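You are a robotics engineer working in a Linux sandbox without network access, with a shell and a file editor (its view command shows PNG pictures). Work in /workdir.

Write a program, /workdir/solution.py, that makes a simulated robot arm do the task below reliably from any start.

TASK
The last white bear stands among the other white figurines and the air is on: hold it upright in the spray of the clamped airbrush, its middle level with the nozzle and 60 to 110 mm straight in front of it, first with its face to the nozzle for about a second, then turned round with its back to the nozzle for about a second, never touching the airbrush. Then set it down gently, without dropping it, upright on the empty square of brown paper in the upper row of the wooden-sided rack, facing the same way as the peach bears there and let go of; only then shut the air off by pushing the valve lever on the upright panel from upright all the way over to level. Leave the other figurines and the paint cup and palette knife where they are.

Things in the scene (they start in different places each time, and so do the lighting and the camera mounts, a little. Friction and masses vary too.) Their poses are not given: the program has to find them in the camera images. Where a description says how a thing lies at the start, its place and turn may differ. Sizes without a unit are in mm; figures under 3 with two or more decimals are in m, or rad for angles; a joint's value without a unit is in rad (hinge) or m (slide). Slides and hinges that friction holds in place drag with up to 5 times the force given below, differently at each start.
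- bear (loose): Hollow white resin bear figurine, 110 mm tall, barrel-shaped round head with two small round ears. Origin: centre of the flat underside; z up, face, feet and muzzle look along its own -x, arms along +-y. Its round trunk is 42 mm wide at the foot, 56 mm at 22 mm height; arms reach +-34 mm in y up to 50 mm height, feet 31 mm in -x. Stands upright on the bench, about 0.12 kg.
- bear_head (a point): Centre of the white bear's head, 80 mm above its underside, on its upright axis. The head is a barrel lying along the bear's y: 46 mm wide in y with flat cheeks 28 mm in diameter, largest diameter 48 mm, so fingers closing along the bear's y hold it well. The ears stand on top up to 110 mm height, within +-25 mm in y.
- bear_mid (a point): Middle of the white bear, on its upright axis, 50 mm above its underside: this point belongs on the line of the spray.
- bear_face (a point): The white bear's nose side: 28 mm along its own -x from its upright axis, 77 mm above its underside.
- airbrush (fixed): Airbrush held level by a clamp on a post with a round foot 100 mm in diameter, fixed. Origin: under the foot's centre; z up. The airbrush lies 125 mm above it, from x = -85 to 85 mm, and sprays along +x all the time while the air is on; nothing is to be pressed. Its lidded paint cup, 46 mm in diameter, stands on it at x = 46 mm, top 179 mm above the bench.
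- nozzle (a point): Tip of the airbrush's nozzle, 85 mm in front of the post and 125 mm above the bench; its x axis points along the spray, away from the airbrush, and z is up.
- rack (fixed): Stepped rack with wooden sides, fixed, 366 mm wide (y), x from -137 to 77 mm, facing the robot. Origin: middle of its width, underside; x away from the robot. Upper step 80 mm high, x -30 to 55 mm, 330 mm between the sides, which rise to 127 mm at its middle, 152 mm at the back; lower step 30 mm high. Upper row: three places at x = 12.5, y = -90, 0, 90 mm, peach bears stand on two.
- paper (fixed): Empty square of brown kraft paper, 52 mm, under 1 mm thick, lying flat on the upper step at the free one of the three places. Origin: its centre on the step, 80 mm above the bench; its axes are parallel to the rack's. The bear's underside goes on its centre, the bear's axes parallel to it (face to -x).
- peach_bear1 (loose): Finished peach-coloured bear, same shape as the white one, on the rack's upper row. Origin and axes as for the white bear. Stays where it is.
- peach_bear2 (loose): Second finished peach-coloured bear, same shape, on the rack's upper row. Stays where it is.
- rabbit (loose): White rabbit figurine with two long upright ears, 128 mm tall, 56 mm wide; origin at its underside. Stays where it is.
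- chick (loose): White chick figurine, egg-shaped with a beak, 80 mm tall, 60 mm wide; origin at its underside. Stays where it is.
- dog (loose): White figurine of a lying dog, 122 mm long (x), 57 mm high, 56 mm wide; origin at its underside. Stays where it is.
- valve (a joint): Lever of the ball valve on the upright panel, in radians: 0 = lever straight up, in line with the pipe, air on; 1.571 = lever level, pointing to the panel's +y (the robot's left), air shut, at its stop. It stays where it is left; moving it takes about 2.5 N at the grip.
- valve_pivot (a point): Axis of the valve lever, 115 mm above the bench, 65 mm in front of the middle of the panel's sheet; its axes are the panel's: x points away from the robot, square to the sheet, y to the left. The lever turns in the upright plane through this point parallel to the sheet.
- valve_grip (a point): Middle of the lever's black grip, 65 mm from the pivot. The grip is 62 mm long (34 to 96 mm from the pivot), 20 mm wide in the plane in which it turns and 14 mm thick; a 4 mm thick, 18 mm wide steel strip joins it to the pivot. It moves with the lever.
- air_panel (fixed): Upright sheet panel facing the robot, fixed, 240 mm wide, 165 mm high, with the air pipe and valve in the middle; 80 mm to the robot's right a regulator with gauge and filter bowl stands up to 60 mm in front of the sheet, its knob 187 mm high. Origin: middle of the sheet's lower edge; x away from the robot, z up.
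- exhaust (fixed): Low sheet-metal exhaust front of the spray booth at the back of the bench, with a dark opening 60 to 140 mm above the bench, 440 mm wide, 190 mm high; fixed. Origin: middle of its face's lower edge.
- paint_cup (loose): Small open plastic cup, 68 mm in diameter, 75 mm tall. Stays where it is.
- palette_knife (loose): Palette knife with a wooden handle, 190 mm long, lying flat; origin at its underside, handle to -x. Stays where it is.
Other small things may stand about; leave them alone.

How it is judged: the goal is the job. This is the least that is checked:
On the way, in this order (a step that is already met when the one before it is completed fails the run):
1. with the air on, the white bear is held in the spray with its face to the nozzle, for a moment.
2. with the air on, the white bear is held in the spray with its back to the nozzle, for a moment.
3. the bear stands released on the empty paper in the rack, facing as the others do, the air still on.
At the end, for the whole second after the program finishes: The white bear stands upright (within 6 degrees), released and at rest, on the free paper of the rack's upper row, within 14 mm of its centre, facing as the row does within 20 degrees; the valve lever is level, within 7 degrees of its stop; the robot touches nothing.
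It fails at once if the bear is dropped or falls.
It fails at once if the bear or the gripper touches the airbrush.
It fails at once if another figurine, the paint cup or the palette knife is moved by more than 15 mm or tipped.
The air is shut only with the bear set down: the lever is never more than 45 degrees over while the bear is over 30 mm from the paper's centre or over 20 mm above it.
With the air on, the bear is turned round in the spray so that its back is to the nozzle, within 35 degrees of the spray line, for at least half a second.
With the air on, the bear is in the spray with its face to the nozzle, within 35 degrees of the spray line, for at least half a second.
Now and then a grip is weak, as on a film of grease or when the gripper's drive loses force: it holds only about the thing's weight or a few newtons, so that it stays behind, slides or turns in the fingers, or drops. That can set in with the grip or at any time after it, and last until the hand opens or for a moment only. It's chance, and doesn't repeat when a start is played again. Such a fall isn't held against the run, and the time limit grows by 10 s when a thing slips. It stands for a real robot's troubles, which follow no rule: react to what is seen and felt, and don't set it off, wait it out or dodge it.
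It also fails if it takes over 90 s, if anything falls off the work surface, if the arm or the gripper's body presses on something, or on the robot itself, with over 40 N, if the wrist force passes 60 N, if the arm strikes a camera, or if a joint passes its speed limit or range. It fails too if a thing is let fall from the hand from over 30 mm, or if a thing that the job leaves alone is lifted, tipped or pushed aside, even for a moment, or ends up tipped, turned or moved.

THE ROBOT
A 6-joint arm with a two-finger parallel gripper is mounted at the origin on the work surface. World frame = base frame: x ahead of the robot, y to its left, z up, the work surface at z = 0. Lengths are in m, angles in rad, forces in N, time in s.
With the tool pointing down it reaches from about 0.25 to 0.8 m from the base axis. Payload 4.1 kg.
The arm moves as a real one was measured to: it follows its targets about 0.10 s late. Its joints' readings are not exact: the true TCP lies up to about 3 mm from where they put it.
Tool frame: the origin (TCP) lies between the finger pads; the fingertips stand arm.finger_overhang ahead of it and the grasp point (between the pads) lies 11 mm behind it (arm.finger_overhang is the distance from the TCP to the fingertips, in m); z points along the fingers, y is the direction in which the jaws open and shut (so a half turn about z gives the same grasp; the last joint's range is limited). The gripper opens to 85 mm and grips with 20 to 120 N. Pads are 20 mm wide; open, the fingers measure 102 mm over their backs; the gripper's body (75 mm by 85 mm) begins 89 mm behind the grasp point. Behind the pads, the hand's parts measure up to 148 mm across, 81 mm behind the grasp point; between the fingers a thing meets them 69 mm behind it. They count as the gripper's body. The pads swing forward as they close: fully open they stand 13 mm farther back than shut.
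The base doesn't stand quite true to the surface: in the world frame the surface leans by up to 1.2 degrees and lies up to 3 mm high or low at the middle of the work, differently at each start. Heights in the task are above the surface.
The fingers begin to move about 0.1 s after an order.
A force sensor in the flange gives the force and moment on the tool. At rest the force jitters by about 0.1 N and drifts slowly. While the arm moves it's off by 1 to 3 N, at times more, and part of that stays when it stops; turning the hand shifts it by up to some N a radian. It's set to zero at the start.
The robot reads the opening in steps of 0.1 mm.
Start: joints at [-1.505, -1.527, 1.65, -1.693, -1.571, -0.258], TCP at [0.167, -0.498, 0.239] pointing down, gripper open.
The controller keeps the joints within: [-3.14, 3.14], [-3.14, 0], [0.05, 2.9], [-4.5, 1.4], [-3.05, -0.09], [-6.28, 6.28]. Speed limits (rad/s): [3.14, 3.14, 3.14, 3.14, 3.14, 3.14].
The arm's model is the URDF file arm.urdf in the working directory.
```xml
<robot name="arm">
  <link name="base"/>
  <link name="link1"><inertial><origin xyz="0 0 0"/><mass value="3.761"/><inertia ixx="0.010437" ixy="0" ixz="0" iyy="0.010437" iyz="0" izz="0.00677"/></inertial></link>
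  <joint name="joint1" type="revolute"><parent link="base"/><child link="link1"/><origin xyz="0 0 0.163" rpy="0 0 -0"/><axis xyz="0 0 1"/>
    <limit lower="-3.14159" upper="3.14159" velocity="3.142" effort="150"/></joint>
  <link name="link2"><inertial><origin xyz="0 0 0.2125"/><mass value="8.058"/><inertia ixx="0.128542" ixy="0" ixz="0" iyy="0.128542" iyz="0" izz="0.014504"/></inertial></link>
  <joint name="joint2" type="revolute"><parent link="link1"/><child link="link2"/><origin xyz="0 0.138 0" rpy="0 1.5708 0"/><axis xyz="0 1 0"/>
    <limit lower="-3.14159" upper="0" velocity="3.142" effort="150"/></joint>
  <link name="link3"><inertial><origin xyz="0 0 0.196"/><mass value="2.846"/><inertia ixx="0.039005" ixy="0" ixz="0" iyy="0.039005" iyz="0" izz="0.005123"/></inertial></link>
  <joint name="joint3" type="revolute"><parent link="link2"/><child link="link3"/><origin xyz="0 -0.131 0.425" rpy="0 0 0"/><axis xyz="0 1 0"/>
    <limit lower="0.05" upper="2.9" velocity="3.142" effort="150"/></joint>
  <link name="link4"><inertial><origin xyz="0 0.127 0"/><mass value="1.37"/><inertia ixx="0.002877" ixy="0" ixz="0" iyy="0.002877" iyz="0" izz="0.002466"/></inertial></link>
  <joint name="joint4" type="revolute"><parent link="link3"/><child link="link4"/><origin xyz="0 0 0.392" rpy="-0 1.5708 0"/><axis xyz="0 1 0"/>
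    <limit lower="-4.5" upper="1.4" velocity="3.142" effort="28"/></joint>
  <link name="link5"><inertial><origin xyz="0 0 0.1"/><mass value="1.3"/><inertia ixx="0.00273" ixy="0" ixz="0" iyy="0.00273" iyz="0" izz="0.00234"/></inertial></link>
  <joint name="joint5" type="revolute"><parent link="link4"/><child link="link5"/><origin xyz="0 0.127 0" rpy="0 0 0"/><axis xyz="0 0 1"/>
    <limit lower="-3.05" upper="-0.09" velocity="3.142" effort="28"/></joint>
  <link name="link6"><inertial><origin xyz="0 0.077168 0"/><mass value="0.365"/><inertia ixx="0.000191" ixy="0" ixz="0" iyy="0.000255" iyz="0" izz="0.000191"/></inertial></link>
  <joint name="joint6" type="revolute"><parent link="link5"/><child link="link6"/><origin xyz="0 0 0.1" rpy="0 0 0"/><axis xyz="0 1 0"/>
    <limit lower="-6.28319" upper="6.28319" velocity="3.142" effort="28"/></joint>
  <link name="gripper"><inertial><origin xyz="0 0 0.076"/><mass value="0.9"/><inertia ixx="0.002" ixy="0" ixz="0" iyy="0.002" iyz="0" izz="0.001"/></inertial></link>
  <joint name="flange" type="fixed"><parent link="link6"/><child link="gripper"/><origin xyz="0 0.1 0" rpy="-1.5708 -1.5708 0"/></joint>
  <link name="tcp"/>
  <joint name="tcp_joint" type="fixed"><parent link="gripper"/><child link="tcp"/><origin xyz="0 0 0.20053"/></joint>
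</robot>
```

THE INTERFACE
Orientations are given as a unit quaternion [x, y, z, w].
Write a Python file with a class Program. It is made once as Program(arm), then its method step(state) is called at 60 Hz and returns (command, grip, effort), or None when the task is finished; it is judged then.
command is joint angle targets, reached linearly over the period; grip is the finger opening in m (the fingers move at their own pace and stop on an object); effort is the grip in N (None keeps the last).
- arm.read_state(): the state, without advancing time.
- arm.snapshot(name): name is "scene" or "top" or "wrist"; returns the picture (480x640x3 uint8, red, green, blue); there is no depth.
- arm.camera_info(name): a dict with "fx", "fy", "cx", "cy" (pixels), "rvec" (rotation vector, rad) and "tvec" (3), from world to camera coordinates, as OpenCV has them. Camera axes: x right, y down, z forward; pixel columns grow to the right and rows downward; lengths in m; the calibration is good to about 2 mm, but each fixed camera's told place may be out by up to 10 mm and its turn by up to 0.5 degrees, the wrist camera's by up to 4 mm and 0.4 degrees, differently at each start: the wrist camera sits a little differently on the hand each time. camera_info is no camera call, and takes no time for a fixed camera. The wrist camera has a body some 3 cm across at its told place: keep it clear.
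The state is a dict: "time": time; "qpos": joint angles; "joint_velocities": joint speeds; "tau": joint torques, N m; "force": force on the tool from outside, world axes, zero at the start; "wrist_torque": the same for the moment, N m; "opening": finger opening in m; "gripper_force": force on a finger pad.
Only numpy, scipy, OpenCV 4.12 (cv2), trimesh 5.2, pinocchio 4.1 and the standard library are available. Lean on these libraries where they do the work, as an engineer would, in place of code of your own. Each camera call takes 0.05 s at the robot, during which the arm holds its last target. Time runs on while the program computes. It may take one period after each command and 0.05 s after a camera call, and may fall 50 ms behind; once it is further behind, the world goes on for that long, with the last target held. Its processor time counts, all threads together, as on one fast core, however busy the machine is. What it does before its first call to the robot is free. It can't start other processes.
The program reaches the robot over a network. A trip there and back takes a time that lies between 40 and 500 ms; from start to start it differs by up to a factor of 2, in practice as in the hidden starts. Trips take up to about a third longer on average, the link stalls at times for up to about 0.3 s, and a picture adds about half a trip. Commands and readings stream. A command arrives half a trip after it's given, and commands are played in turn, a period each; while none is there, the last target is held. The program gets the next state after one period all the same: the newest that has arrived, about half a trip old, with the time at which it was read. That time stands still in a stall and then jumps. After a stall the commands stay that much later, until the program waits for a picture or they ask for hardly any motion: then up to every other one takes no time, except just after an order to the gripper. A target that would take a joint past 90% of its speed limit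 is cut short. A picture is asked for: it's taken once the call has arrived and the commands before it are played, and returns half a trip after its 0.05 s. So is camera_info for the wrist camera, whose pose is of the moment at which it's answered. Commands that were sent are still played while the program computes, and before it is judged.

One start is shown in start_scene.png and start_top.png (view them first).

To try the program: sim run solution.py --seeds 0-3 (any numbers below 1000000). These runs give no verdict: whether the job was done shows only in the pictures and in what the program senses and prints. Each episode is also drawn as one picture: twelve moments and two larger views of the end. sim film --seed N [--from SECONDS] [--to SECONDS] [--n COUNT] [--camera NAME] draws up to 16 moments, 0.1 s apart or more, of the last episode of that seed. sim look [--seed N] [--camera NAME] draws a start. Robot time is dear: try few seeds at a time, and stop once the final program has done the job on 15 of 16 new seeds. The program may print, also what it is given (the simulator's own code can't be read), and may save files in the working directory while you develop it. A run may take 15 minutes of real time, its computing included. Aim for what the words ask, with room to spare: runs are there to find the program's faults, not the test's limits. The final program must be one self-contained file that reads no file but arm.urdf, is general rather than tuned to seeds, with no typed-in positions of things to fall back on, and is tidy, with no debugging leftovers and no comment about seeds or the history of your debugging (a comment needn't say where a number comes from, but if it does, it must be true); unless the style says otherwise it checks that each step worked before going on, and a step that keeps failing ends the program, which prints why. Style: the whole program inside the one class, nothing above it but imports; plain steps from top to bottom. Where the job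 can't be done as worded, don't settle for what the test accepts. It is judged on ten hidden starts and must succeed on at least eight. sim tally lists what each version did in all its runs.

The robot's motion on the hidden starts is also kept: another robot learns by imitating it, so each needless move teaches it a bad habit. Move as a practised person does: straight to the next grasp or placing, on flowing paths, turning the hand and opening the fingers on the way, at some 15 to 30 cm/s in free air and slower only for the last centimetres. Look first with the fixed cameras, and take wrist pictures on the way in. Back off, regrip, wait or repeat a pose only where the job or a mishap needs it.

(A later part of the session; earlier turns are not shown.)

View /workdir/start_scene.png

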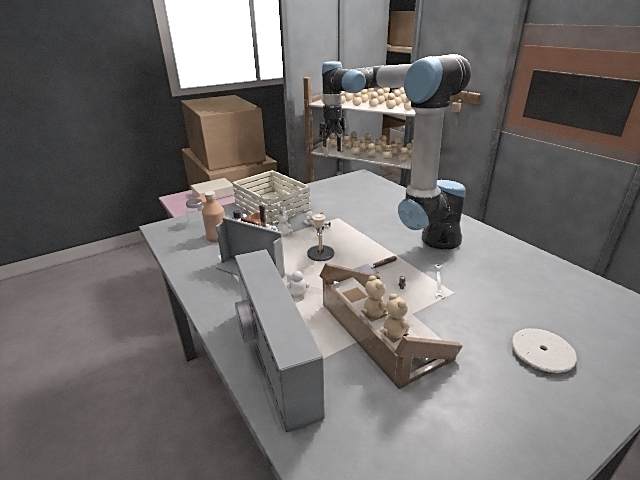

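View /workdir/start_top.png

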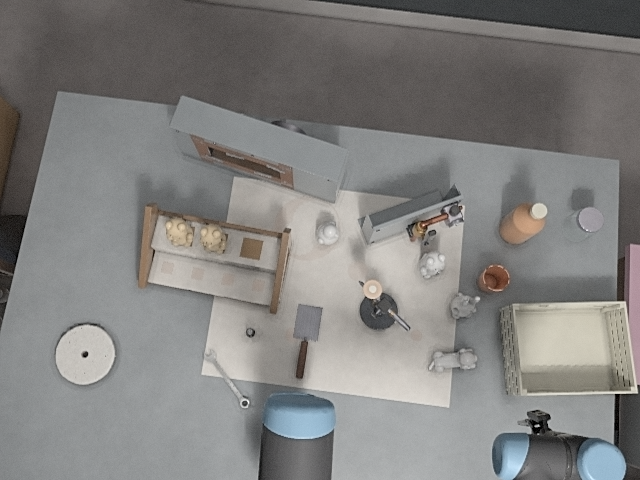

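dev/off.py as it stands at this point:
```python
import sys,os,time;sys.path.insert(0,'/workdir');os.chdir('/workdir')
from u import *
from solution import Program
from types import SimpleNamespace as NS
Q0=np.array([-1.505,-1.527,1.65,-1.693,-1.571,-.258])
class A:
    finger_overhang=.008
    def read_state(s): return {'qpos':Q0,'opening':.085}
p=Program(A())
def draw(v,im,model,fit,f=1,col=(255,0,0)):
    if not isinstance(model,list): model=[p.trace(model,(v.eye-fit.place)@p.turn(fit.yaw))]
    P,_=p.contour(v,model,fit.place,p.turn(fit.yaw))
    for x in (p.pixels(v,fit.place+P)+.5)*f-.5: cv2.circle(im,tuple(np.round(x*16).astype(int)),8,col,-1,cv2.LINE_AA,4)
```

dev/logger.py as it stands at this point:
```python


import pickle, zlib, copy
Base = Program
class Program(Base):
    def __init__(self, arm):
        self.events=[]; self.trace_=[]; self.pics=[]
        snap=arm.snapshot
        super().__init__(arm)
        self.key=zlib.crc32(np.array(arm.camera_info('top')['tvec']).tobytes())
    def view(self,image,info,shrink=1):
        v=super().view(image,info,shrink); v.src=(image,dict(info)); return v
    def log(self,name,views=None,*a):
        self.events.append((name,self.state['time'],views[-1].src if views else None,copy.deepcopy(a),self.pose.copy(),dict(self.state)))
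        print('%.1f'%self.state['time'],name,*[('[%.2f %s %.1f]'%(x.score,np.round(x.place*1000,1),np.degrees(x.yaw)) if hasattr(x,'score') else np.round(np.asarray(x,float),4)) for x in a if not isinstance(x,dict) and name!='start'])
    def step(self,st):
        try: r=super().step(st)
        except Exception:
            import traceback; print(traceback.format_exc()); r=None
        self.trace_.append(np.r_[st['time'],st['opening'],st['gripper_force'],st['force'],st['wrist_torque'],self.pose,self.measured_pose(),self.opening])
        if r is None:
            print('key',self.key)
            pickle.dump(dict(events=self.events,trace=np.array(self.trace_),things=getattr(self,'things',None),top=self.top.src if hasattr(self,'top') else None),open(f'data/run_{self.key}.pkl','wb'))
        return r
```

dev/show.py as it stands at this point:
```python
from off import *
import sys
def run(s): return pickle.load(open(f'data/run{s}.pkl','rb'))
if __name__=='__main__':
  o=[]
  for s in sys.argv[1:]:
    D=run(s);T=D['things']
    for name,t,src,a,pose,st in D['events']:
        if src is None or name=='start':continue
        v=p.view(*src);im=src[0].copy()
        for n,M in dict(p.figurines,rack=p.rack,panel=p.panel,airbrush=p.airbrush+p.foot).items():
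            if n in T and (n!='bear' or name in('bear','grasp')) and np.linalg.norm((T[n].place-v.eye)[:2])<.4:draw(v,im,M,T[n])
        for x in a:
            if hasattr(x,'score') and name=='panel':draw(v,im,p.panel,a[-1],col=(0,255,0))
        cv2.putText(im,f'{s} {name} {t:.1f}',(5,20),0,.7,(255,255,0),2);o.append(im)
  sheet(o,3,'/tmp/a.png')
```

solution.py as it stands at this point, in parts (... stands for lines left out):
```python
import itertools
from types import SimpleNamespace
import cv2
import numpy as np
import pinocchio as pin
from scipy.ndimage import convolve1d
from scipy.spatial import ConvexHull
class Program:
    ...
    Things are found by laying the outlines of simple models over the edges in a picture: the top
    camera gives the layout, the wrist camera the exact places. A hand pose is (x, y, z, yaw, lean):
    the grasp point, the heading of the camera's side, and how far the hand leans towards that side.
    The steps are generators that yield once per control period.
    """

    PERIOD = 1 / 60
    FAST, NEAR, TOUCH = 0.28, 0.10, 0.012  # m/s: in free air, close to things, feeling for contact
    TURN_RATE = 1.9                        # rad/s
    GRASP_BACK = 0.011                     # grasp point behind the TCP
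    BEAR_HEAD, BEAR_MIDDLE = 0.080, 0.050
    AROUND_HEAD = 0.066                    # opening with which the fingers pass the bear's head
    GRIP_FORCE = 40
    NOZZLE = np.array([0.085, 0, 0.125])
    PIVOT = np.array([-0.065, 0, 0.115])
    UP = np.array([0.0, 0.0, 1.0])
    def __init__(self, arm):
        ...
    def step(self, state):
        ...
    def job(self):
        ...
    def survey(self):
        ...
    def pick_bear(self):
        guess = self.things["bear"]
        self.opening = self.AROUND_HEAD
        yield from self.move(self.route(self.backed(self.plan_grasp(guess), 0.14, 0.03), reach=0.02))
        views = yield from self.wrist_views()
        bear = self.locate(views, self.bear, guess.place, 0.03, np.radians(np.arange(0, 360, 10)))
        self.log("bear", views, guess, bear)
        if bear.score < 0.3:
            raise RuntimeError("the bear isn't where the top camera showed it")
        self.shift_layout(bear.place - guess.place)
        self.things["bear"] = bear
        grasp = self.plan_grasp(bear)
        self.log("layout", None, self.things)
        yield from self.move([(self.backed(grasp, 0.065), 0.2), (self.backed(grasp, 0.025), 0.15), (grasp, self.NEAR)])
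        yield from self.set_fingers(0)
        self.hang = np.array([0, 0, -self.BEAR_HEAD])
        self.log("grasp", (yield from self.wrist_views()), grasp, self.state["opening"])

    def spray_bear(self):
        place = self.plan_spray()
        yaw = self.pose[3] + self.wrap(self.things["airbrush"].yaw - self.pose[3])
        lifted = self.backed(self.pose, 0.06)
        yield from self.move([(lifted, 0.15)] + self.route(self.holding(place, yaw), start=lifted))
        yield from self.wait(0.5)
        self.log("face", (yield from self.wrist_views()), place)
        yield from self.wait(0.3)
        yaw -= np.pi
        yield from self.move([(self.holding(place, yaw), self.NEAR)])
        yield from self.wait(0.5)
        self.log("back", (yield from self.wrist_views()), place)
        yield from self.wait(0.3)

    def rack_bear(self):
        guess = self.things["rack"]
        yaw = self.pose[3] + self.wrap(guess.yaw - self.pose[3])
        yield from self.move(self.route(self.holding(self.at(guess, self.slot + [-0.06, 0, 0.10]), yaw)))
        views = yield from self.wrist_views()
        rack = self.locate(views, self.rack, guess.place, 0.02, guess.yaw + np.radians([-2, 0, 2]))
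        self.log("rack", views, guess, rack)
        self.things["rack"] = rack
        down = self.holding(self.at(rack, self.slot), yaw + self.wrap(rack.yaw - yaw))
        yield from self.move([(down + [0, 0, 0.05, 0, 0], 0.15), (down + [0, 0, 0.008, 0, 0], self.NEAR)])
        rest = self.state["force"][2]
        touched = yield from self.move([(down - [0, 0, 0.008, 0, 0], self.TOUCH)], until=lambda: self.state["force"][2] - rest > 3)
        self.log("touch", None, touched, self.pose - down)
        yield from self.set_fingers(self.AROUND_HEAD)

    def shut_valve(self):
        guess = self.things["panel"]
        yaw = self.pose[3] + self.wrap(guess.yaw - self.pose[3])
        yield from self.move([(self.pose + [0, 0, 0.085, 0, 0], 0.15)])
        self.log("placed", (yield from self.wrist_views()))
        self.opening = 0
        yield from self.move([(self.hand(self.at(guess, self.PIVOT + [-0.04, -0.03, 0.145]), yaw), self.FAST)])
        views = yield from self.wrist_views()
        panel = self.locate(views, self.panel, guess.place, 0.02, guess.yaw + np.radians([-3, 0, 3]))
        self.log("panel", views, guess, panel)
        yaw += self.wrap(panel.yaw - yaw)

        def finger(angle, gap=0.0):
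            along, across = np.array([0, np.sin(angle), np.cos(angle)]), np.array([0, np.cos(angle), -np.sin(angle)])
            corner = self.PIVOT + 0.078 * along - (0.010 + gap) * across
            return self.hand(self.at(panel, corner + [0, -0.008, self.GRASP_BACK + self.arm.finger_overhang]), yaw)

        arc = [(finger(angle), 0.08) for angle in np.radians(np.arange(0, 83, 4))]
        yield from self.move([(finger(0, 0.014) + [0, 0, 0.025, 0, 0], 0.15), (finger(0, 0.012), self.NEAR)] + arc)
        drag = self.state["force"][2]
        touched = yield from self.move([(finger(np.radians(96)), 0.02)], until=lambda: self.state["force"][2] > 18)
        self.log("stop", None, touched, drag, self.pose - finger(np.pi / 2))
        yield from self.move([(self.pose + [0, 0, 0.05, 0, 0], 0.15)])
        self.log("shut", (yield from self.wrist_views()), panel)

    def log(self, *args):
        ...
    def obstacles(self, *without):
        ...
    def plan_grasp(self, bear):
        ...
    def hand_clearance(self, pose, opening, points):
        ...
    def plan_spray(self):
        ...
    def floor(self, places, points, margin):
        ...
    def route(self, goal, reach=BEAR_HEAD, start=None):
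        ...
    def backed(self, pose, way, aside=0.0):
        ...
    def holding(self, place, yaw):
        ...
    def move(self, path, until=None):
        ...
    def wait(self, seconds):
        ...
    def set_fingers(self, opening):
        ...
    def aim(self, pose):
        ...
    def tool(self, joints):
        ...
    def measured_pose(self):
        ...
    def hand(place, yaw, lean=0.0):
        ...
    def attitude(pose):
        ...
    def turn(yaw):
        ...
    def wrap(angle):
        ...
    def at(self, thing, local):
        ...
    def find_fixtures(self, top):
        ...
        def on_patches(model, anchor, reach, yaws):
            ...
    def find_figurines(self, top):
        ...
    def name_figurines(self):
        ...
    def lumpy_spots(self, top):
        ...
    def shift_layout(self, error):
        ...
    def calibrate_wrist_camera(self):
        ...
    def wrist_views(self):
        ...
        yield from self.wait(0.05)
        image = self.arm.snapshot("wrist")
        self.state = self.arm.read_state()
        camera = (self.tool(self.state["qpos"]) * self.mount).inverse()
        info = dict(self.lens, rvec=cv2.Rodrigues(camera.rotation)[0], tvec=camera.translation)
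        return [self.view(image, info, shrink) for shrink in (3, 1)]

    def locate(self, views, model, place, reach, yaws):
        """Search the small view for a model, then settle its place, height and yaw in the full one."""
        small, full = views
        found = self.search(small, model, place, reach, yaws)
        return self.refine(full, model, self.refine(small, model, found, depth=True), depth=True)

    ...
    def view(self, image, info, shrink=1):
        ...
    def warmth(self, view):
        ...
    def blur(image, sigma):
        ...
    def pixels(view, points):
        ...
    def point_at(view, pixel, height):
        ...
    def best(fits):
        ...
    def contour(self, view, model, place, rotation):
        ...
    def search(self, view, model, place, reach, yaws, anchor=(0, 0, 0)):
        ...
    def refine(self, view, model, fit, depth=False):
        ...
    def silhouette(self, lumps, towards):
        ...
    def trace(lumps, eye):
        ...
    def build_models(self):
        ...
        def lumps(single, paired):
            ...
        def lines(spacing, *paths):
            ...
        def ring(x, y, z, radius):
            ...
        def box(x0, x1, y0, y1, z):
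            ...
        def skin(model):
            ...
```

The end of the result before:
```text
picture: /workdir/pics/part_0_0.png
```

```bash
cd /workdir; python3 - <<'E'
s=open('solution.py').read()
s=s.replace("bear = self.locate(views, self.bear, guess.place, 0.03, np.radians(np.arange(0, 360, 10)))","bear = self.locate(views, self.bear, guess.place, 0.03, np.radians(np.arange(0, 360, 10)), depth=False)")
s=s.replace("def locate(self, views, model, place, reach, yaws):","def locate(self, views, model, place, reach, yaws, depth=True):").replace("found, depth=True), depth=True)","found, depth), depth)")
s=s.replace('''        self.log("grasp", (yield from self.wrist_views()), grasp, self.state["opening"])
''','''        self.check_hold((yield from self.wrist_views()), "grasp")

    def check_hold(self, views, name):
        pose = self.measured_pose()
        fit = self.locate(views, self.bear, pose[:3] + self.turn(pose[3]) @ self.hang, 0.008, [pose[3]])
        self.hang = (fit.place - pose[:3]) @ self.turn(pose[3])
        self.log(name, views, fit, self.hang, self.state["opening"], self.state["gripper_force"])
''')
s=s.replace('''self.log("face", (yield from self.wrist_views()), place)''','''self.check_hold((yield from self.wrist_views()), "face")''').replace('''self.log("back", (yield from self.wrist_views()), place)''','''self.check_hold((yield from self.wrist_views()), "back")''')
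s=s.replace('''        self.things["rack"] = rack
''','''        self.things["rack"] = rack
        self.check_hold(views, "above")
''')
s=s.replace('self.state["force"][2] - rest > 3','self.state["force"][2] - rest > 5').replace("0.28, 0.10, 0.012","0.28, 0.10, 0.008")
s=s.replace('''[(finger(np.radians(96)), 0.02)], until=lambda: self.state["force"][2] > 18''','''[(finger(np.radians(96)), 0.006)], until=lambda: self.state["force"][2] > 17''')
s=s.replace("np.arange(0, 83, 4)","np.arange(0, 85, 4)")
open('solution.py','w').write(s)
E
cat > dev/logger.py <<'E'


import pickle, zlib, copy
Base = Program
class Program(Base):
    def __init__(self, arm):
        super().__init__(arm)
        self.key=zlib.crc32(np.array(arm.camera_info('top')['tvec']).tobytes())
        self.ev=open(f'data/run_{self.key}.ev','wb',0); self.tr=open(f'data/run_{self.key}.tr','wb',0)
        print('key',self.key)
    def view(self,image,info,shrink=1):
        v=super().view(image,info,shrink); v.src=(image,dict(info)); return v
    def log(self,name,views=None,*a):
        self.ev.write(pickle.dumps((name,self.state['time'],views[-1].src if views else None,a,self.pose.copy(),dict(self.state),getattr(self,'things',{}))))
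        print('%.1f'%self.state['time'],name,*[('[%.2f %s %.1f]'%(x.score,np.round(x.place*1000,1),np.degrees(x.yaw)) if hasattr(x,'score') else np.round(np.asarray(x,float),4)) for x in a if not isinstance(x,dict) and name!='start'])
    def step(self,st):
        try: r=super().step(st)
        except Exception:
            import traceback; print(traceback.format_exc()); r=None
        self.tr.write(np.r_[st['time'],st['opening'],st['gripper_force'],st['force'],st['wrist_torque'],self.pose,self.measured_pose(),self.opening].tobytes())
        return r
E
cat > dev/go.sh <<'E'
cd /workdir; cat solution.py dev/logger.py > dev/logged.py; sim run dev/logged.py --seeds $1 | tee data/last.txt; cat data/last.txt >> data/all.txt
awk '/^seed [0-9]+:/{s=$2; sub(":","",s)} /^ +key /{system("mv data/run_"$2".ev data/run"s".ev; mv data/run_"$2".tr data/run"s".tr")}' data/last.txt
E
cat > dev/show.py <<'E'
from off import *
import sys
def events(s):
    f=open(f'data/run{s}.ev','rb');o=[]
    while f.peek(1):o.append(pickle.load(f))
    return o
def trace(s): return np.fromfile(f'data/run{s}.tr').reshape(-1,20)
if __name__=='__main__':
  o=[];only=sys.argv[2].split(',') if len(sys.argv)>2 else None
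  for s in sys.argv[1].split(','):
    for name,t,src,a,pose,st,T in events(s):
        if src is None or name=='start' or (only and name not in only):continue
        v=p.view(*src);im=src[0].copy()
        for n,M in dict(p.figurines,rack=p.rack,panel=p.panel,airbrush=p.airbrush+p.foot).items():
            if n in T and n!='bear' and np.linalg.norm((T[n].place-v.eye)[:2])<.4:draw(v,im,M,T[n])
        f=[x for x in a if hasattr(x,'score')]
        if f: draw(v,im,dict(panel=p.panel,rack=p.rack,shut=p.panel).get(name,p.bear),f[-1],col=(0,255,0))
        cv2.putText(im,f'{s} {name} {t:.1f}',(5,20),0,.7,(255,255,0),2);o.append(im)
  sheet(o,3,'/tmp/a.png')
E
bash dev/go.sh 0; cd dev; python3 show.py 0; python3 -c "import matplotlib"
```

View /tmp/a.png

```text
seed 0: ran (30.07 s, 1.54 s of it while the program computed)
  peaks (forces smoothed over 0.04 s; joint_speed as a share of its limit): {'wrist_N': 34.08, 'joint_speed': 0.6}
  printed:
    key 3167631438
    0.0 start
    0.0 rooms [0.038 0.038 0.032 0.038 0.021 0.039 0.012 0.038 0.038 0.038 0.038]
    3.6 bear [0.55 [ 531.  -156.3    0. ] 340.5] [0.52 [ 527.9 -153.2    0. ] 351.5]
    3.6 rooms [0.04  0.04  0.032 0.04  0.02  0.04  0.01  0.039 0.039 0.039 0.039]
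    3.6 layout
    5.9 grasp [0.59 [ 527.9 -154.3    1.3] -15.5] [-0.0002 -0.0011 -0.0792] 0.0453 39.9156
    5.9 spray [ 0.085 -0.     0.   ] 0.0 0.0
    9.1 face [0.61 [515.  169.   70.5] 62.0] [-0.0004 -0.0004 -0.0837] 0.0437 52.1237
    12.2 back [0.50 [515.1 168.8  75.5] -120.9] [-0.0001 -0.0009 -0.0831] 0.0437 52.1895
    14.4 rack [0.91 [520.8 421.2  -0. ] -1.4] [0.68 [517.3 423.4   1.1] 0.2]
    14.4 above [0.53 [472.4 422.  178.7] -2.1] [-0.001  -0.0011 -0.0842] 0.0437 52.124
    17.1 touch 1.0 [-0.     -0.      0.0024 -0.      0.0001]
    19.0 placed
    22.1 panel [1.03 [ 654.6 -241.9   -0. ] 4.5] [0.89 [ 655.6 -243.3    3.7] 5.6]
    27.4 stop 1.0 10.3414 [ 0.0006  0.0009 -0.0036  0.0008 -0.0024]
    28.7 shut [0.89 [ 655.6 -243.3    3.7] 5.6]
    Done: the bear is sprayed and racked, the air is off.
seed 0 drawn, picture: /workdir/pics/film_29_0.png
1 run
Traceback (most recent call last):
  File "<string>", line 1, in <module>
    import matplotlib
ModuleNotFoundError: No module named 'matplotlib'
```

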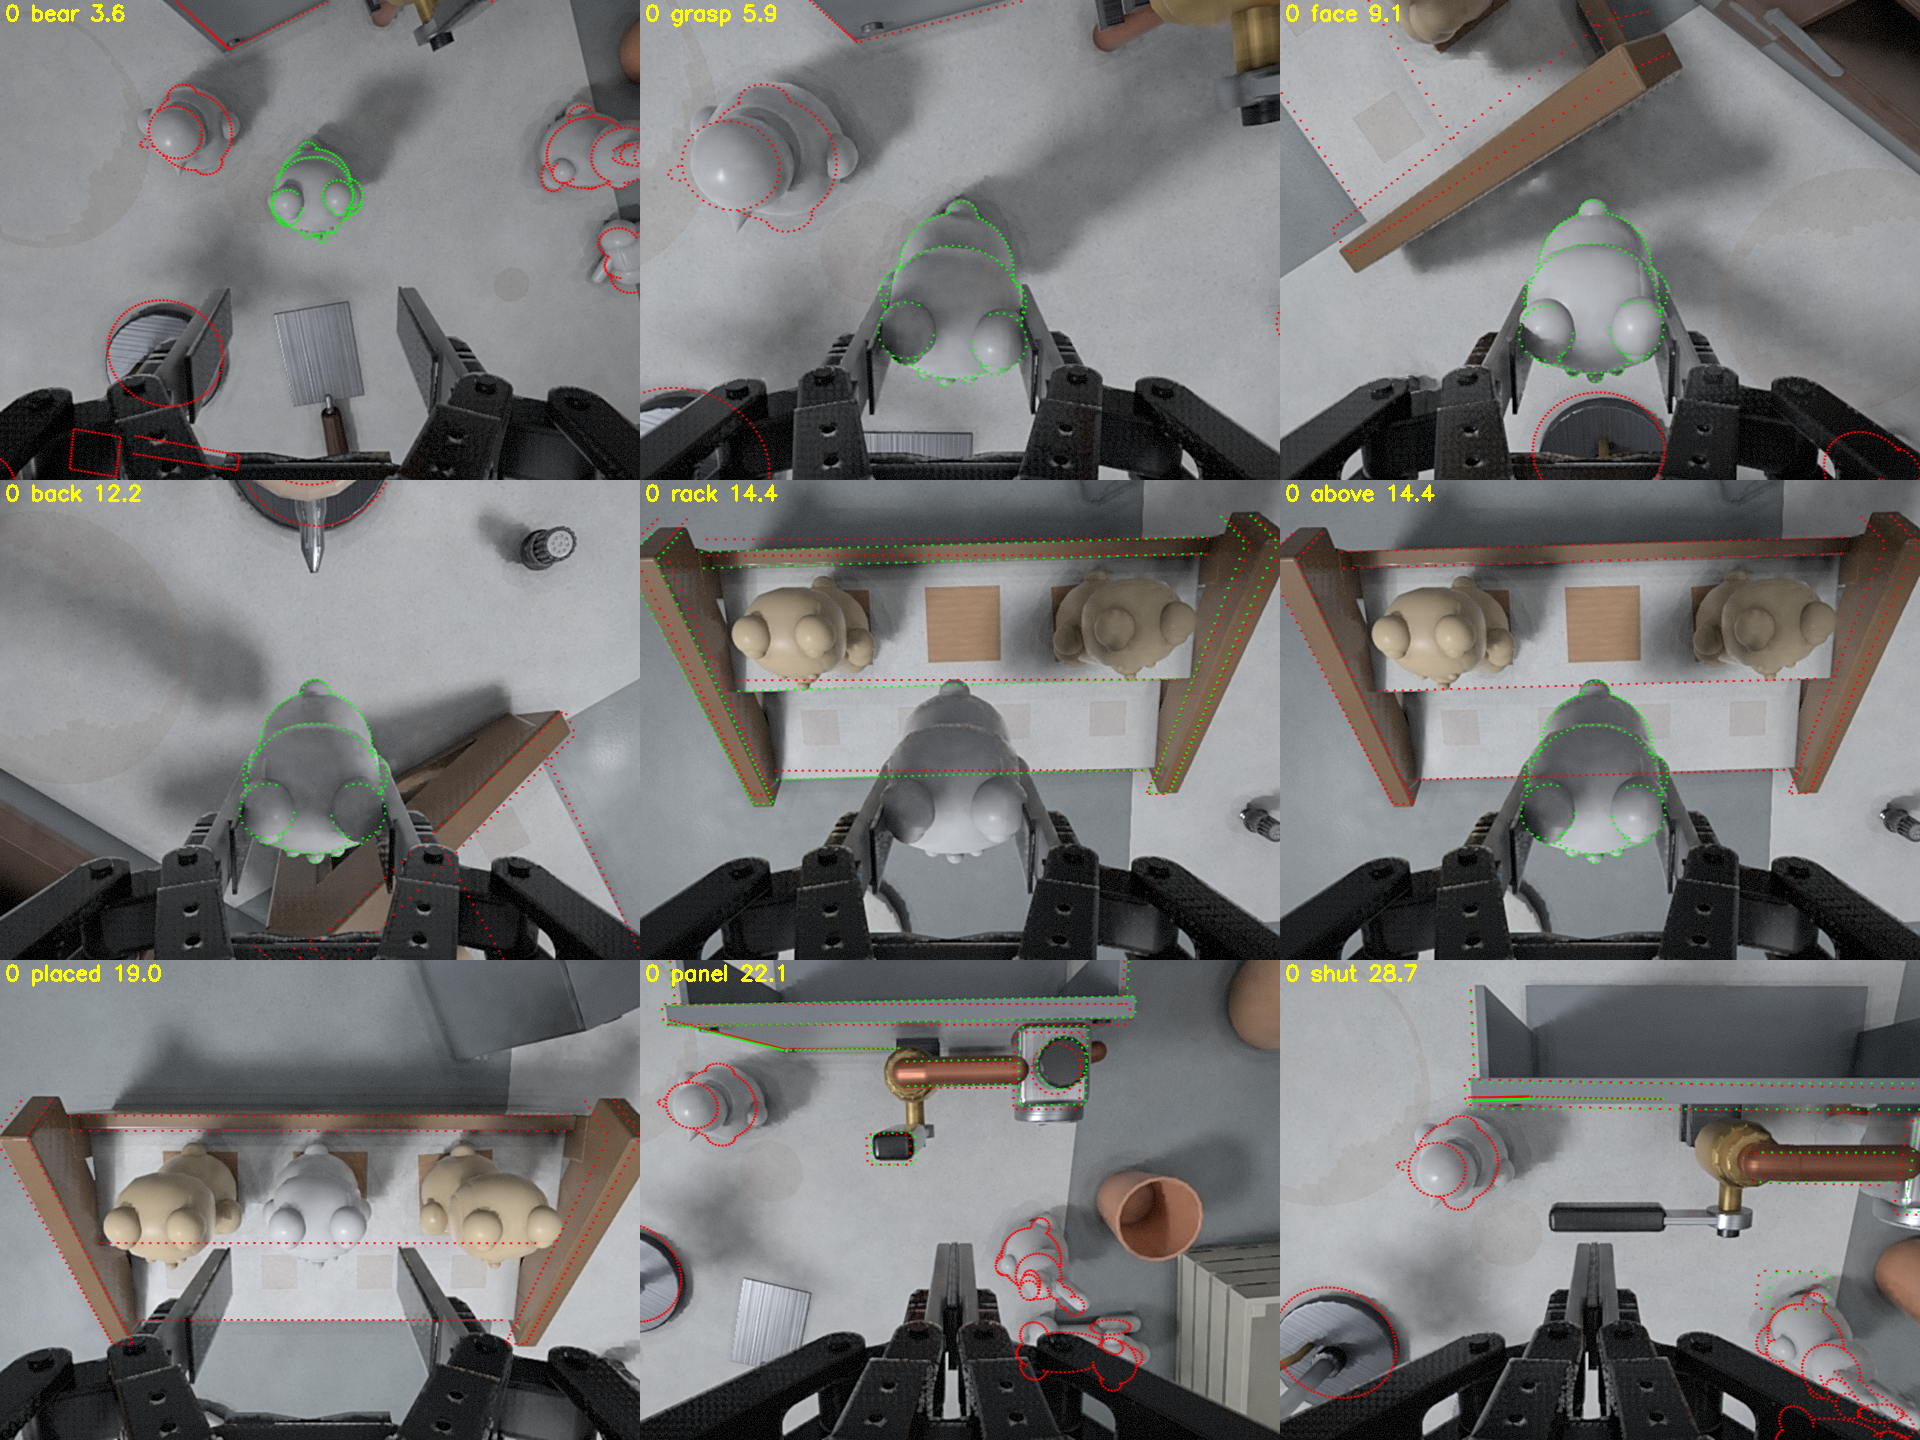

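```bash
cd /workdir/dev; python3 - <<'E'
from show import *
np.set_printoptions(precision=2,suppress=True,linewidth=200)
T=trace(0)
def pr(a,b,k):
    for r in T[(T[:,0]>a)&(T[:,0]<b)][::k]: print('%.2f op %.1f gf %.1f'%(r[0],r[1]*1e3,r[2]),r[3:6],r[6:9],'cmd z %.1f meas %.1f'%(r[11]*1e3,r[16]*1e3),'err %.2f'%(1e3*np.linalg.norm(r[9:12]-r[14:17])))
    print()
pr(4.7,7,6);pr(15.6,18.2,5);pr(23.5,26.6,14);pr(26.6,28,3)
E
```

```text
Traceback (most recent call last):
  File "<stdin>", line 1, in <module>
  File "/workdir/dev/show.py", line 1, in <module>
    from off import *
  File "/workdir/dev/off.py", line 2, in <module>
    from u import *
ModuleNotFoundError: No module named 'u'
```

```bash
cd /workdir/dev; sed -i "1s|sys.path.insert(0,'/workdir')|sys.path[:0]=['/workdir','/workdir/dev']|" off.py; cat > pt.py <<'E'
from show import *
np.set_printoptions(precision=2,suppress=True,linewidth=200)
T=trace(sys.argv[1])
for w in sys.argv[2:]:
    a,b,k=map(float,w.split(','))
    for r in T[(T[:,0]>a)&(T[:,0]<b)][::int(k)]: print('%.2f op %.1f gf %.1f'%(r[0],r[1]*1e3,r[2]),r[3:6],r[6:9],'cmd z %.1f meas %.1f'%(r[11]*1e3,r[16]*1e3),'err %.2f'%(1e3*np.linalg.norm(r[9:12]-r[14:17])))
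    print()
E
python3 pt.py 0 4.7,7,5 15.6,18.2,5 23.5,26.6,14 26.6,28,3
```

```text
4.71 op 66.0 gf 0.0 [-6.05 -2.53  0.49] [-0.06  0.19  0.04] cmd z 91.6 meas 109.5 err 17.92
4.78 op 66.0 gf 0.0 [-6.45 -2.42 -0.5 ] [-0.07  0.2   0.04] cmd z 85.0 meas 100.4 err 15.50
4.87 op 66.0 gf 0.0 [-6.07 -2.58 -0.12] [-0.08  0.21  0.05] cmd z 81.2 meas 91.8 err 10.64
4.95 op 66.0 gf 0.0 [-5.82 -1.82 -0.69] [-0.07  0.2   0.04] cmd z 80.1 meas 85.4 err 5.32
5.03 op 66.0 gf 0.0 [-5.95 -2.25 -0.4 ] [-0.07  0.2   0.04] cmd z 80.0 meas 81.7 err 1.65
5.12 op 66.0 gf 0.0 [-6.25 -2.25  0.01] [-0.08  0.2   0.05] cmd z 80.0 meas 80.3 err 0.27
5.21 op 64.6 gf 0.0 [-6.14 -2.39  0.01] [-0.08  0.19  0.05] cmd z 80.0 meas 80.0 err 0.03
5.29 op 52.6 gf 0.0 [-6.29 -2.36  0.36] [-0.07  0.19  0.05] cmd z 80.0 meas 80.0 err 0.01
5.36 op 45.3 gf 39.9 [-6.61 -0.95  7.14] [0.29 0.34 0.06] cmd z 80.0 meas 80.5 err 0.66
5.45 op 45.3 gf 39.9 [-6.55 -1.86  6.95] [0.16 0.3  0.05] cmd z 80.0 meas 80.5 err 0.63
5.54 op 45.3 gf 39.9 [-6.41 -2.17  6.52] [0.16 0.29 0.06] cmd z 80.0 meas 80.5 err 0.64
5.62 op 45.3 gf 39.9 [-6.55 -1.68  6.94] [0.17 0.29 0.05] cmd z 80.0 meas 80.5 err 0.63
5.71 op 45.3 gf 39.9 [-6.41 -1.97  6.9 ] [0.16 0.3  0.06] cmd z 80.0 meas 80.5 err 0.63
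5.79 op 45.3 gf 39.9 [-6.38 -2.23  7.12] [0.17 0.3  0.05] cmd z 80.0 meas 80.5 err 0.64
6.08 op 45.3 gf 39.9 [-6.41 -1.87  6.7 ] [0.17 0.29 0.05] cmd z 80.3 meas 80.5 err 0.44
6.17 op 45.3 gf 39.8 [-6.54 -2.02  5.59] [0.08 0.22 0.05] cmd z 82.7 meas 80.6 err 2.18
6.24 op 45.2 gf 40.3 [-6.43 -1.96 -1.55] [-0.06  0.21  0.04] cmd z 89.4 meas 80.9 err 8.55
6.33 op 45.2 gf 40.3 [-6.07 -2.21 -1.81] [-0.06  0.19  0.04] cmd z 100.1 meas 83.9 err 16.25
6.41 op 45.2 gf 40.3 [-6.09 -2.2  -2.15] [-0.08  0.2   0.04] cmd z 112.5 meas 90.0 err 22.50
6.50 op 45.2 gf 40.3 [-6.78 -2.3  -1.83] [-0.09  0.2   0.04] cmd z 125.1 meas 101.5 err 23.53
6.58 op 45.2 gf 40.3 [-6.35 -2.48 -1.4 ] [-0.09  0.2   0.05] cmd z 138.0 meas 113.7 err 24.80
6.66 op 45.2 gf 40.3 [-5.   -2.5  -1.29] [-0.17  0.19  0.04] cmd z 151.4 meas 125.1 err 30.58
6.74 op 45.2 gf 40.3 [-6.52 -3.63 -1.  ] [-0.27  0.21  0.04] cmd z 165.3 meas 138.0 err 38.45
6.83 op 45.2 gf 40.3 [-5.12 -3.84 -1.2 ] [-0.23  0.19  0.05] cmd z 179.4 meas 151.4 err 44.20
6.92 op 45.2 gf 40.3 [-7.56 -3.17 -0.67] [-0.14  0.22  0.05] cmd z 193.4 meas 166.7 err 43.96

15.61 op 43.7 gf 52.1 [-5.76 -2.8  -0.6 ] [-0.07  0.17  0.05] cmd z 185.2 meas 201.4 err 16.22
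15.68 op 43.7 gf 52.1 [-5.51 -2.63 -0.95] [-0.06  0.19  0.05] cmd z 178.5 meas 194.0 err 15.50
15.78 op 43.7 gf 52.1 [-6.12 -2.45 -1.37] [-0.09  0.22  0.05] cmd z 174.6 meas 184.5 err 9.85
15.86 op 43.7 gf 52.1 [-6.67 -2.6  -1.46] [-0.07  0.22  0.05] cmd z 173.4 meas 178.7 err 5.29
15.93 op 43.7 gf 52.1 [-6.22 -2.17 -1.46] [-0.06  0.21  0.05] cmd z 173.3 meas 175.1 err 1.79
16.03 op 43.7 gf 52.1 [-6.29 -2.72 -0.81] [-0.07  0.21  0.05] cmd z 173.3 meas 173.4 err 0.15
16.12 op 43.7 gf 52.1 [-6.46 -2.51 -0.92] [-0.07  0.22  0.05] cmd z 173.2 meas 173.2 err 0.07
16.20 op 43.7 gf 52.1 [-6.47 -2.68 -0.91] [-0.07  0.22  0.05] cmd z 172.9 meas 173.2 err 0.27
16.27 op 43.7 gf 52.1 [-6.53 -2.58 -0.55] [-0.08  0.21  0.06] cmd z 172.4 meas 173.1 err 0.72
16.37 op 43.7 gf 52.1 [-6.71 -2.84 -0.53] [-0.07  0.23  0.06] cmd z 171.7 meas 172.7 err 1.01
16.40 op 43.7 gf 52.1 [-7.04 -2.86 -0.79] [-0.08  0.22  0.06] cmd z 171.1 meas 172.5 err 1.47
16.52 op 43.7 gf 52.1 [-6.43 -2.42 -0.84] [-0.08  0.2   0.05] cmd z 170.4 meas 171.7 err 1.29
16.61 op 43.7 gf 52.1 [-6.16 -2.46 -1.14] [-0.07  0.2   0.06] cmd z 169.7 meas 171.3 err 1.60
16.69 op 43.7 gf 52.1 [-6.86 -2.24 -1.1 ] [-0.07  0.21  0.05] cmd z 169.1 meas 170.7 err 1.69
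16.78 op 43.7 gf 52.1 [-6.62 -2.74 -1.11] [-0.09  0.22  0.05] cmd z 168.4 meas 170.0 err 1.62
16.86 op 43.7 gf 52.1 [-6.31 -2.72 -0.9 ] [-0.08  0.21  0.05] cmd z 167.7 meas 169.4 err 1.69
16.95 op 43.7 gf 52.1 [-6.27 -3.17 -1.01] [-0.1   0.21  0.05] cmd z 167.1 meas 168.7 err 1.62
17.02 op 43.7 gf 52.1 [-6.55 -3.09 -0.67] [-0.09  0.21  0.06] cmd z 166.4 meas 168.1 err 1.70
17.12 op 43.7 gf 52.9 [-8.51 -4.27  6.96] [-0.59  0.88  0.04] cmd z 167.8 meas 167.7 err 0.08
17.20 op 43.7 gf 53.5 [-10.4   -5.87  12.63] [-1.05  1.47  0.02] cmd z 167.8 meas 167.6 err 0.24
17.28 op 43.7 gf 52.5 [-7.06 -3.14  1.88] [-0.25  0.44  0.05] cmd z 167.8 meas 167.8 err 0.07
17.36 op 52.0 gf 0.0 [-6.63 -3.19  0.11] [-0.1   0.21  0.05] cmd z 167.8 meas 167.8 err 0.00
17.45 op 65.1 gf 0.0 [-6.56 -3.03  0.36] [-0.1   0.21  0.05] cmd z 167.8 meas 167.8 err 0.02
17.52 op 66.0 gf 0.0 [-6.59 -3.1   0.14] [-0.1   0.21  0.05] cmd z 167.8 meas 167.8 err 0.01
17.62 op 66.0 gf 0.0 [-6.47 -3.27 -0.17] [-0.1   0.22  0.05] cmd z 167.8 meas 167.8 err 0.01
17.69 op 66.0 gf 0.0 [-6.37 -3.14 -0.25] [-0.1   0.21  0.05] cmd z 167.8 meas 167.8 err 0.01
17.78 op 66.0 gf 0.0 [-6.46 -3.27 -0.05] [-0.1   0.21  0.05] cmd z 167.8 meas 167.8 err 0.01
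17.86 op 66.0 gf 0.0 [-6.39 -2.98 -0.33] [-0.1   0.21  0.05] cmd z 168.0 meas 167.8 err 0.27
17.94 op 66.0 gf 0.0 [-6.52 -3.31 -0.09] [-0.1   0.21  0.05] cmd z 170.5 meas 167.8 err 2.67
18.02 op 66.0 gf 0.0 [-6.14 -3.11 -0.16] [-0.1   0.2   0.04] cmd z 177.2 meas 168.3 err 8.89
18.12 op 66.0 gf 0.0 [-6.14 -2.61 -1.25] [-0.08  0.2   0.05] cmd z 187.9 meas 171.5 err 16.41

23.52 op -0.0 gf 3.5 [-5.34 -9.72  1.64] [-2.18 -0.27  0.02] cmd z 211.1 meas 216.2 err 24.79
23.74 op -0.0 gf 3.7 [-5.22 -8.59  6.42] [-1.7  -0.2   0.04] cmd z 202.6 meas 213.7 err 25.67
23.98 op -0.0 gf 3.9 [-6.1  -6.28 10.43] [-0.7   0.    0.05] cmd z 190.4 meas 207.0 err 25.79
24.06 op -0.0 gf 3.9 [-6.24 -4.51 10.48] [-0.34 -0.01  0.04] cmd z 175.3 meas 203.4 err 37.49
24.44 op 0.0 gf 3.9 [-7.02 -1.74 12.13] [0.72 0.1  0.07] cmd z 159.6 meas 186.5 err 29.97
24.68 op 0.0 gf 4.1 [-6.83  2.77 11.16] [1.71 0.04 0.07] cmd z 155.8 meas 170.4 err 15.37
24.91 op 0.0 gf 3.9 [-5.8   4.03  9.18] [ 2.18 -0.25  0.07] cmd z 155.5 meas 158.1 err 2.71
25.15 op 0.0 gf 3.8 [-5.38  2.6   8.42] [ 1.86 -0.17  0.07] cmd z 154.3 meas 156.3 err 2.21
25.38 op 0.0 gf 3.9 [-5.57  3.64  8.99] [ 2.16 -0.11  0.07] cmd z 152.9 meas 155.2 err 2.43
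25.61 op 0.0 gf 3.8 [-5.61  3.02  8.81] [ 1.98 -0.06  0.07] cmd z 151.5 meas 153.8 err 2.40
25.78 op 0.0 gf 3.9 [-5.82  3.84  9.28] [ 2.1  -0.02  0.07] cmd z 150.1 meas 152.7 err 2.71
26.07 op 0.0 gf 3.9 [-5.92  4.31  9.37] [2.37 0.03 0.08] cmd z 148.7 meas 151.2 err 2.66
26.31 op 0.0 gf 3.9 [-6.2   3.27  8.25] [2.12 0.05 0.08] cmd z 147.3 meas 150.0 err 2.77
26.54 op 0.0 gf 3.9 [-6.35  4.35  8.64] [2.33 0.06 0.08] cmd z 145.9 meas 148.6 err 2.76

26.61 op 0.0 gf 3.9 [-6.36  3.98  8.59] [2.37 0.07 0.08] cmd z 145.5 meas 148.2 err 2.74
26.66 op 0.0 gf 3.9 [-6.56  4.7   8.7 ] [2.41 0.07 0.08] cmd z 145.2 meas 147.9 err 2.75
26.72 op 0.0 gf 3.9 [-6.46  4.5   8.26] [2.45 0.07 0.08] cmd z 144.9 meas 147.5 err 2.70
26.76 op 0.0 gf 4.0 [-6.43  4.19  8.01] [2.48 0.06 0.08] cmd z 144.6 meas 147.3 err 2.75
26.81 op 0.0 gf 4.0 [-6.46  4.36  8.3 ] [2.51 0.07 0.08] cmd z 144.3 meas 147.0 err 2.75
26.86 op 0.0 gf 4.0 [-6.69  4.63  8.35] [2.53 0.07 0.08] cmd z 144.1 meas 146.7 err 2.75
26.92 op 0.0 gf 4.0 [-6.45  4.79  8.18] [2.58 0.07 0.09] cmd z 143.8 meas 146.3 err 2.70
26.92 op 0.0 gf 4.0 [-6.45  4.79  8.18] [2.58 0.07 0.09] cmd z 143.5 meas 146.3 err 2.97
26.92 op 0.0 gf 4.0 [-6.45  4.79  8.18] [2.58 0.07 0.09] cmd z 143.2 meas 146.3 err 3.25
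26.92 op 0.0 gf 4.0 [-6.45  4.79  8.18] [2.58 0.07 0.09] cmd z 142.9 meas 146.3 err 3.53
26.92 op 0.0 gf 4.0 [-6.45  4.79  8.18] [2.58 0.07 0.09] cmd z 142.6 meas 146.3 err 3.82
27.17 op 0.0 gf 4.0 [-6.26  4.4   8.  ] [2.36 0.06 0.09] cmd z 142.3 meas 144.8 err 2.69
27.21 op 0.0 gf 4.0 [-6.57  4.52  8.  ] [2.37 0.06 0.09] cmd z 142.0 meas 144.6 err 2.76
27.26 op 0.0 gf 4.0 [-5.97  4.71  7.9 ] [2.36 0.08 0.08] cmd z 141.7 meas 144.4 err 2.83
27.31 op 0.0 gf 6.1 [-7.58  4.84 11.94] [2.52 0.5  0.09] cmd z 141.4 meas 144.2 err 2.94
27.37 op 0.0 gf 7.7 [-8.74  5.3  15.06] [2.66 0.91 0.09] cmd z 141.1 meas 144.1 err 3.13
27.42 op 0.0 gf 9.1 [-10.     5.82  18.28] [2.77 1.25 0.09] cmd z 144.0 meas 144.0 err 0.00
27.46 op 0.0 gf 10.2 [-11.16   5.99  20.25] [2.88 1.54 0.09] cmd z 144.1 meas 143.9 err 0.14
27.51 op 0.0 gf 11.6 [-11.83   6.93  23.42] [2.99 1.9  0.09] cmd z 144.5 meas 143.8 err 0.67
27.57 op 0.0 gf 13.2 [-13.57   6.81  26.71] [3.13 2.3  0.1 ] cmd z 145.9 meas 143.8 err 2.18
27.62 op 0.0 gf 14.6 [-14.96   7.61  29.17] [3.25 2.64 0.11] cmd z 148.8 meas 143.7 err 5.17
27.67 op 0.0 gf 15.9 [-16.29   7.72  31.88] [3.36 3.   0.11] cmd z 153.4 meas 143.6 err 9.86
27.72 op 0.0 gf 7.8 [-13.05   4.02  15.51] [2.13 2.14 0.09] cmd z 159.5 meas 143.9 err 15.61
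27.77 op 0.0 gf 1.6 [-8.13 -0.32  3.21] [0.79 0.69 0.08] cmd z 166.6 meas 144.3 err 22.27
27.81 op 0.0 gf 0.0 [-6.53 -3.45 -0.21] [-0.14  0.24  0.06] cmd z 173.9 meas 144.6 err 29.28
27.87 op 0.0 gf 0.0 [-6.95 -3.66 -0.79] [-0.11  0.22  0.07] cmd z 180.7 meas 145.9 err 34.81
27.92 op 0.0 gf 0.0 [-6.55 -3.73 -1.15] [-0.12  0.23  0.05] cmd z 186.3 meas 148.3 err 37.98
27.97 op 0.0 gf 0.0 [-7.14 -4.03 -1.47] [-0.13  0.24  0.06] cmd z 190.4 meas 152.4 err 37.98
```

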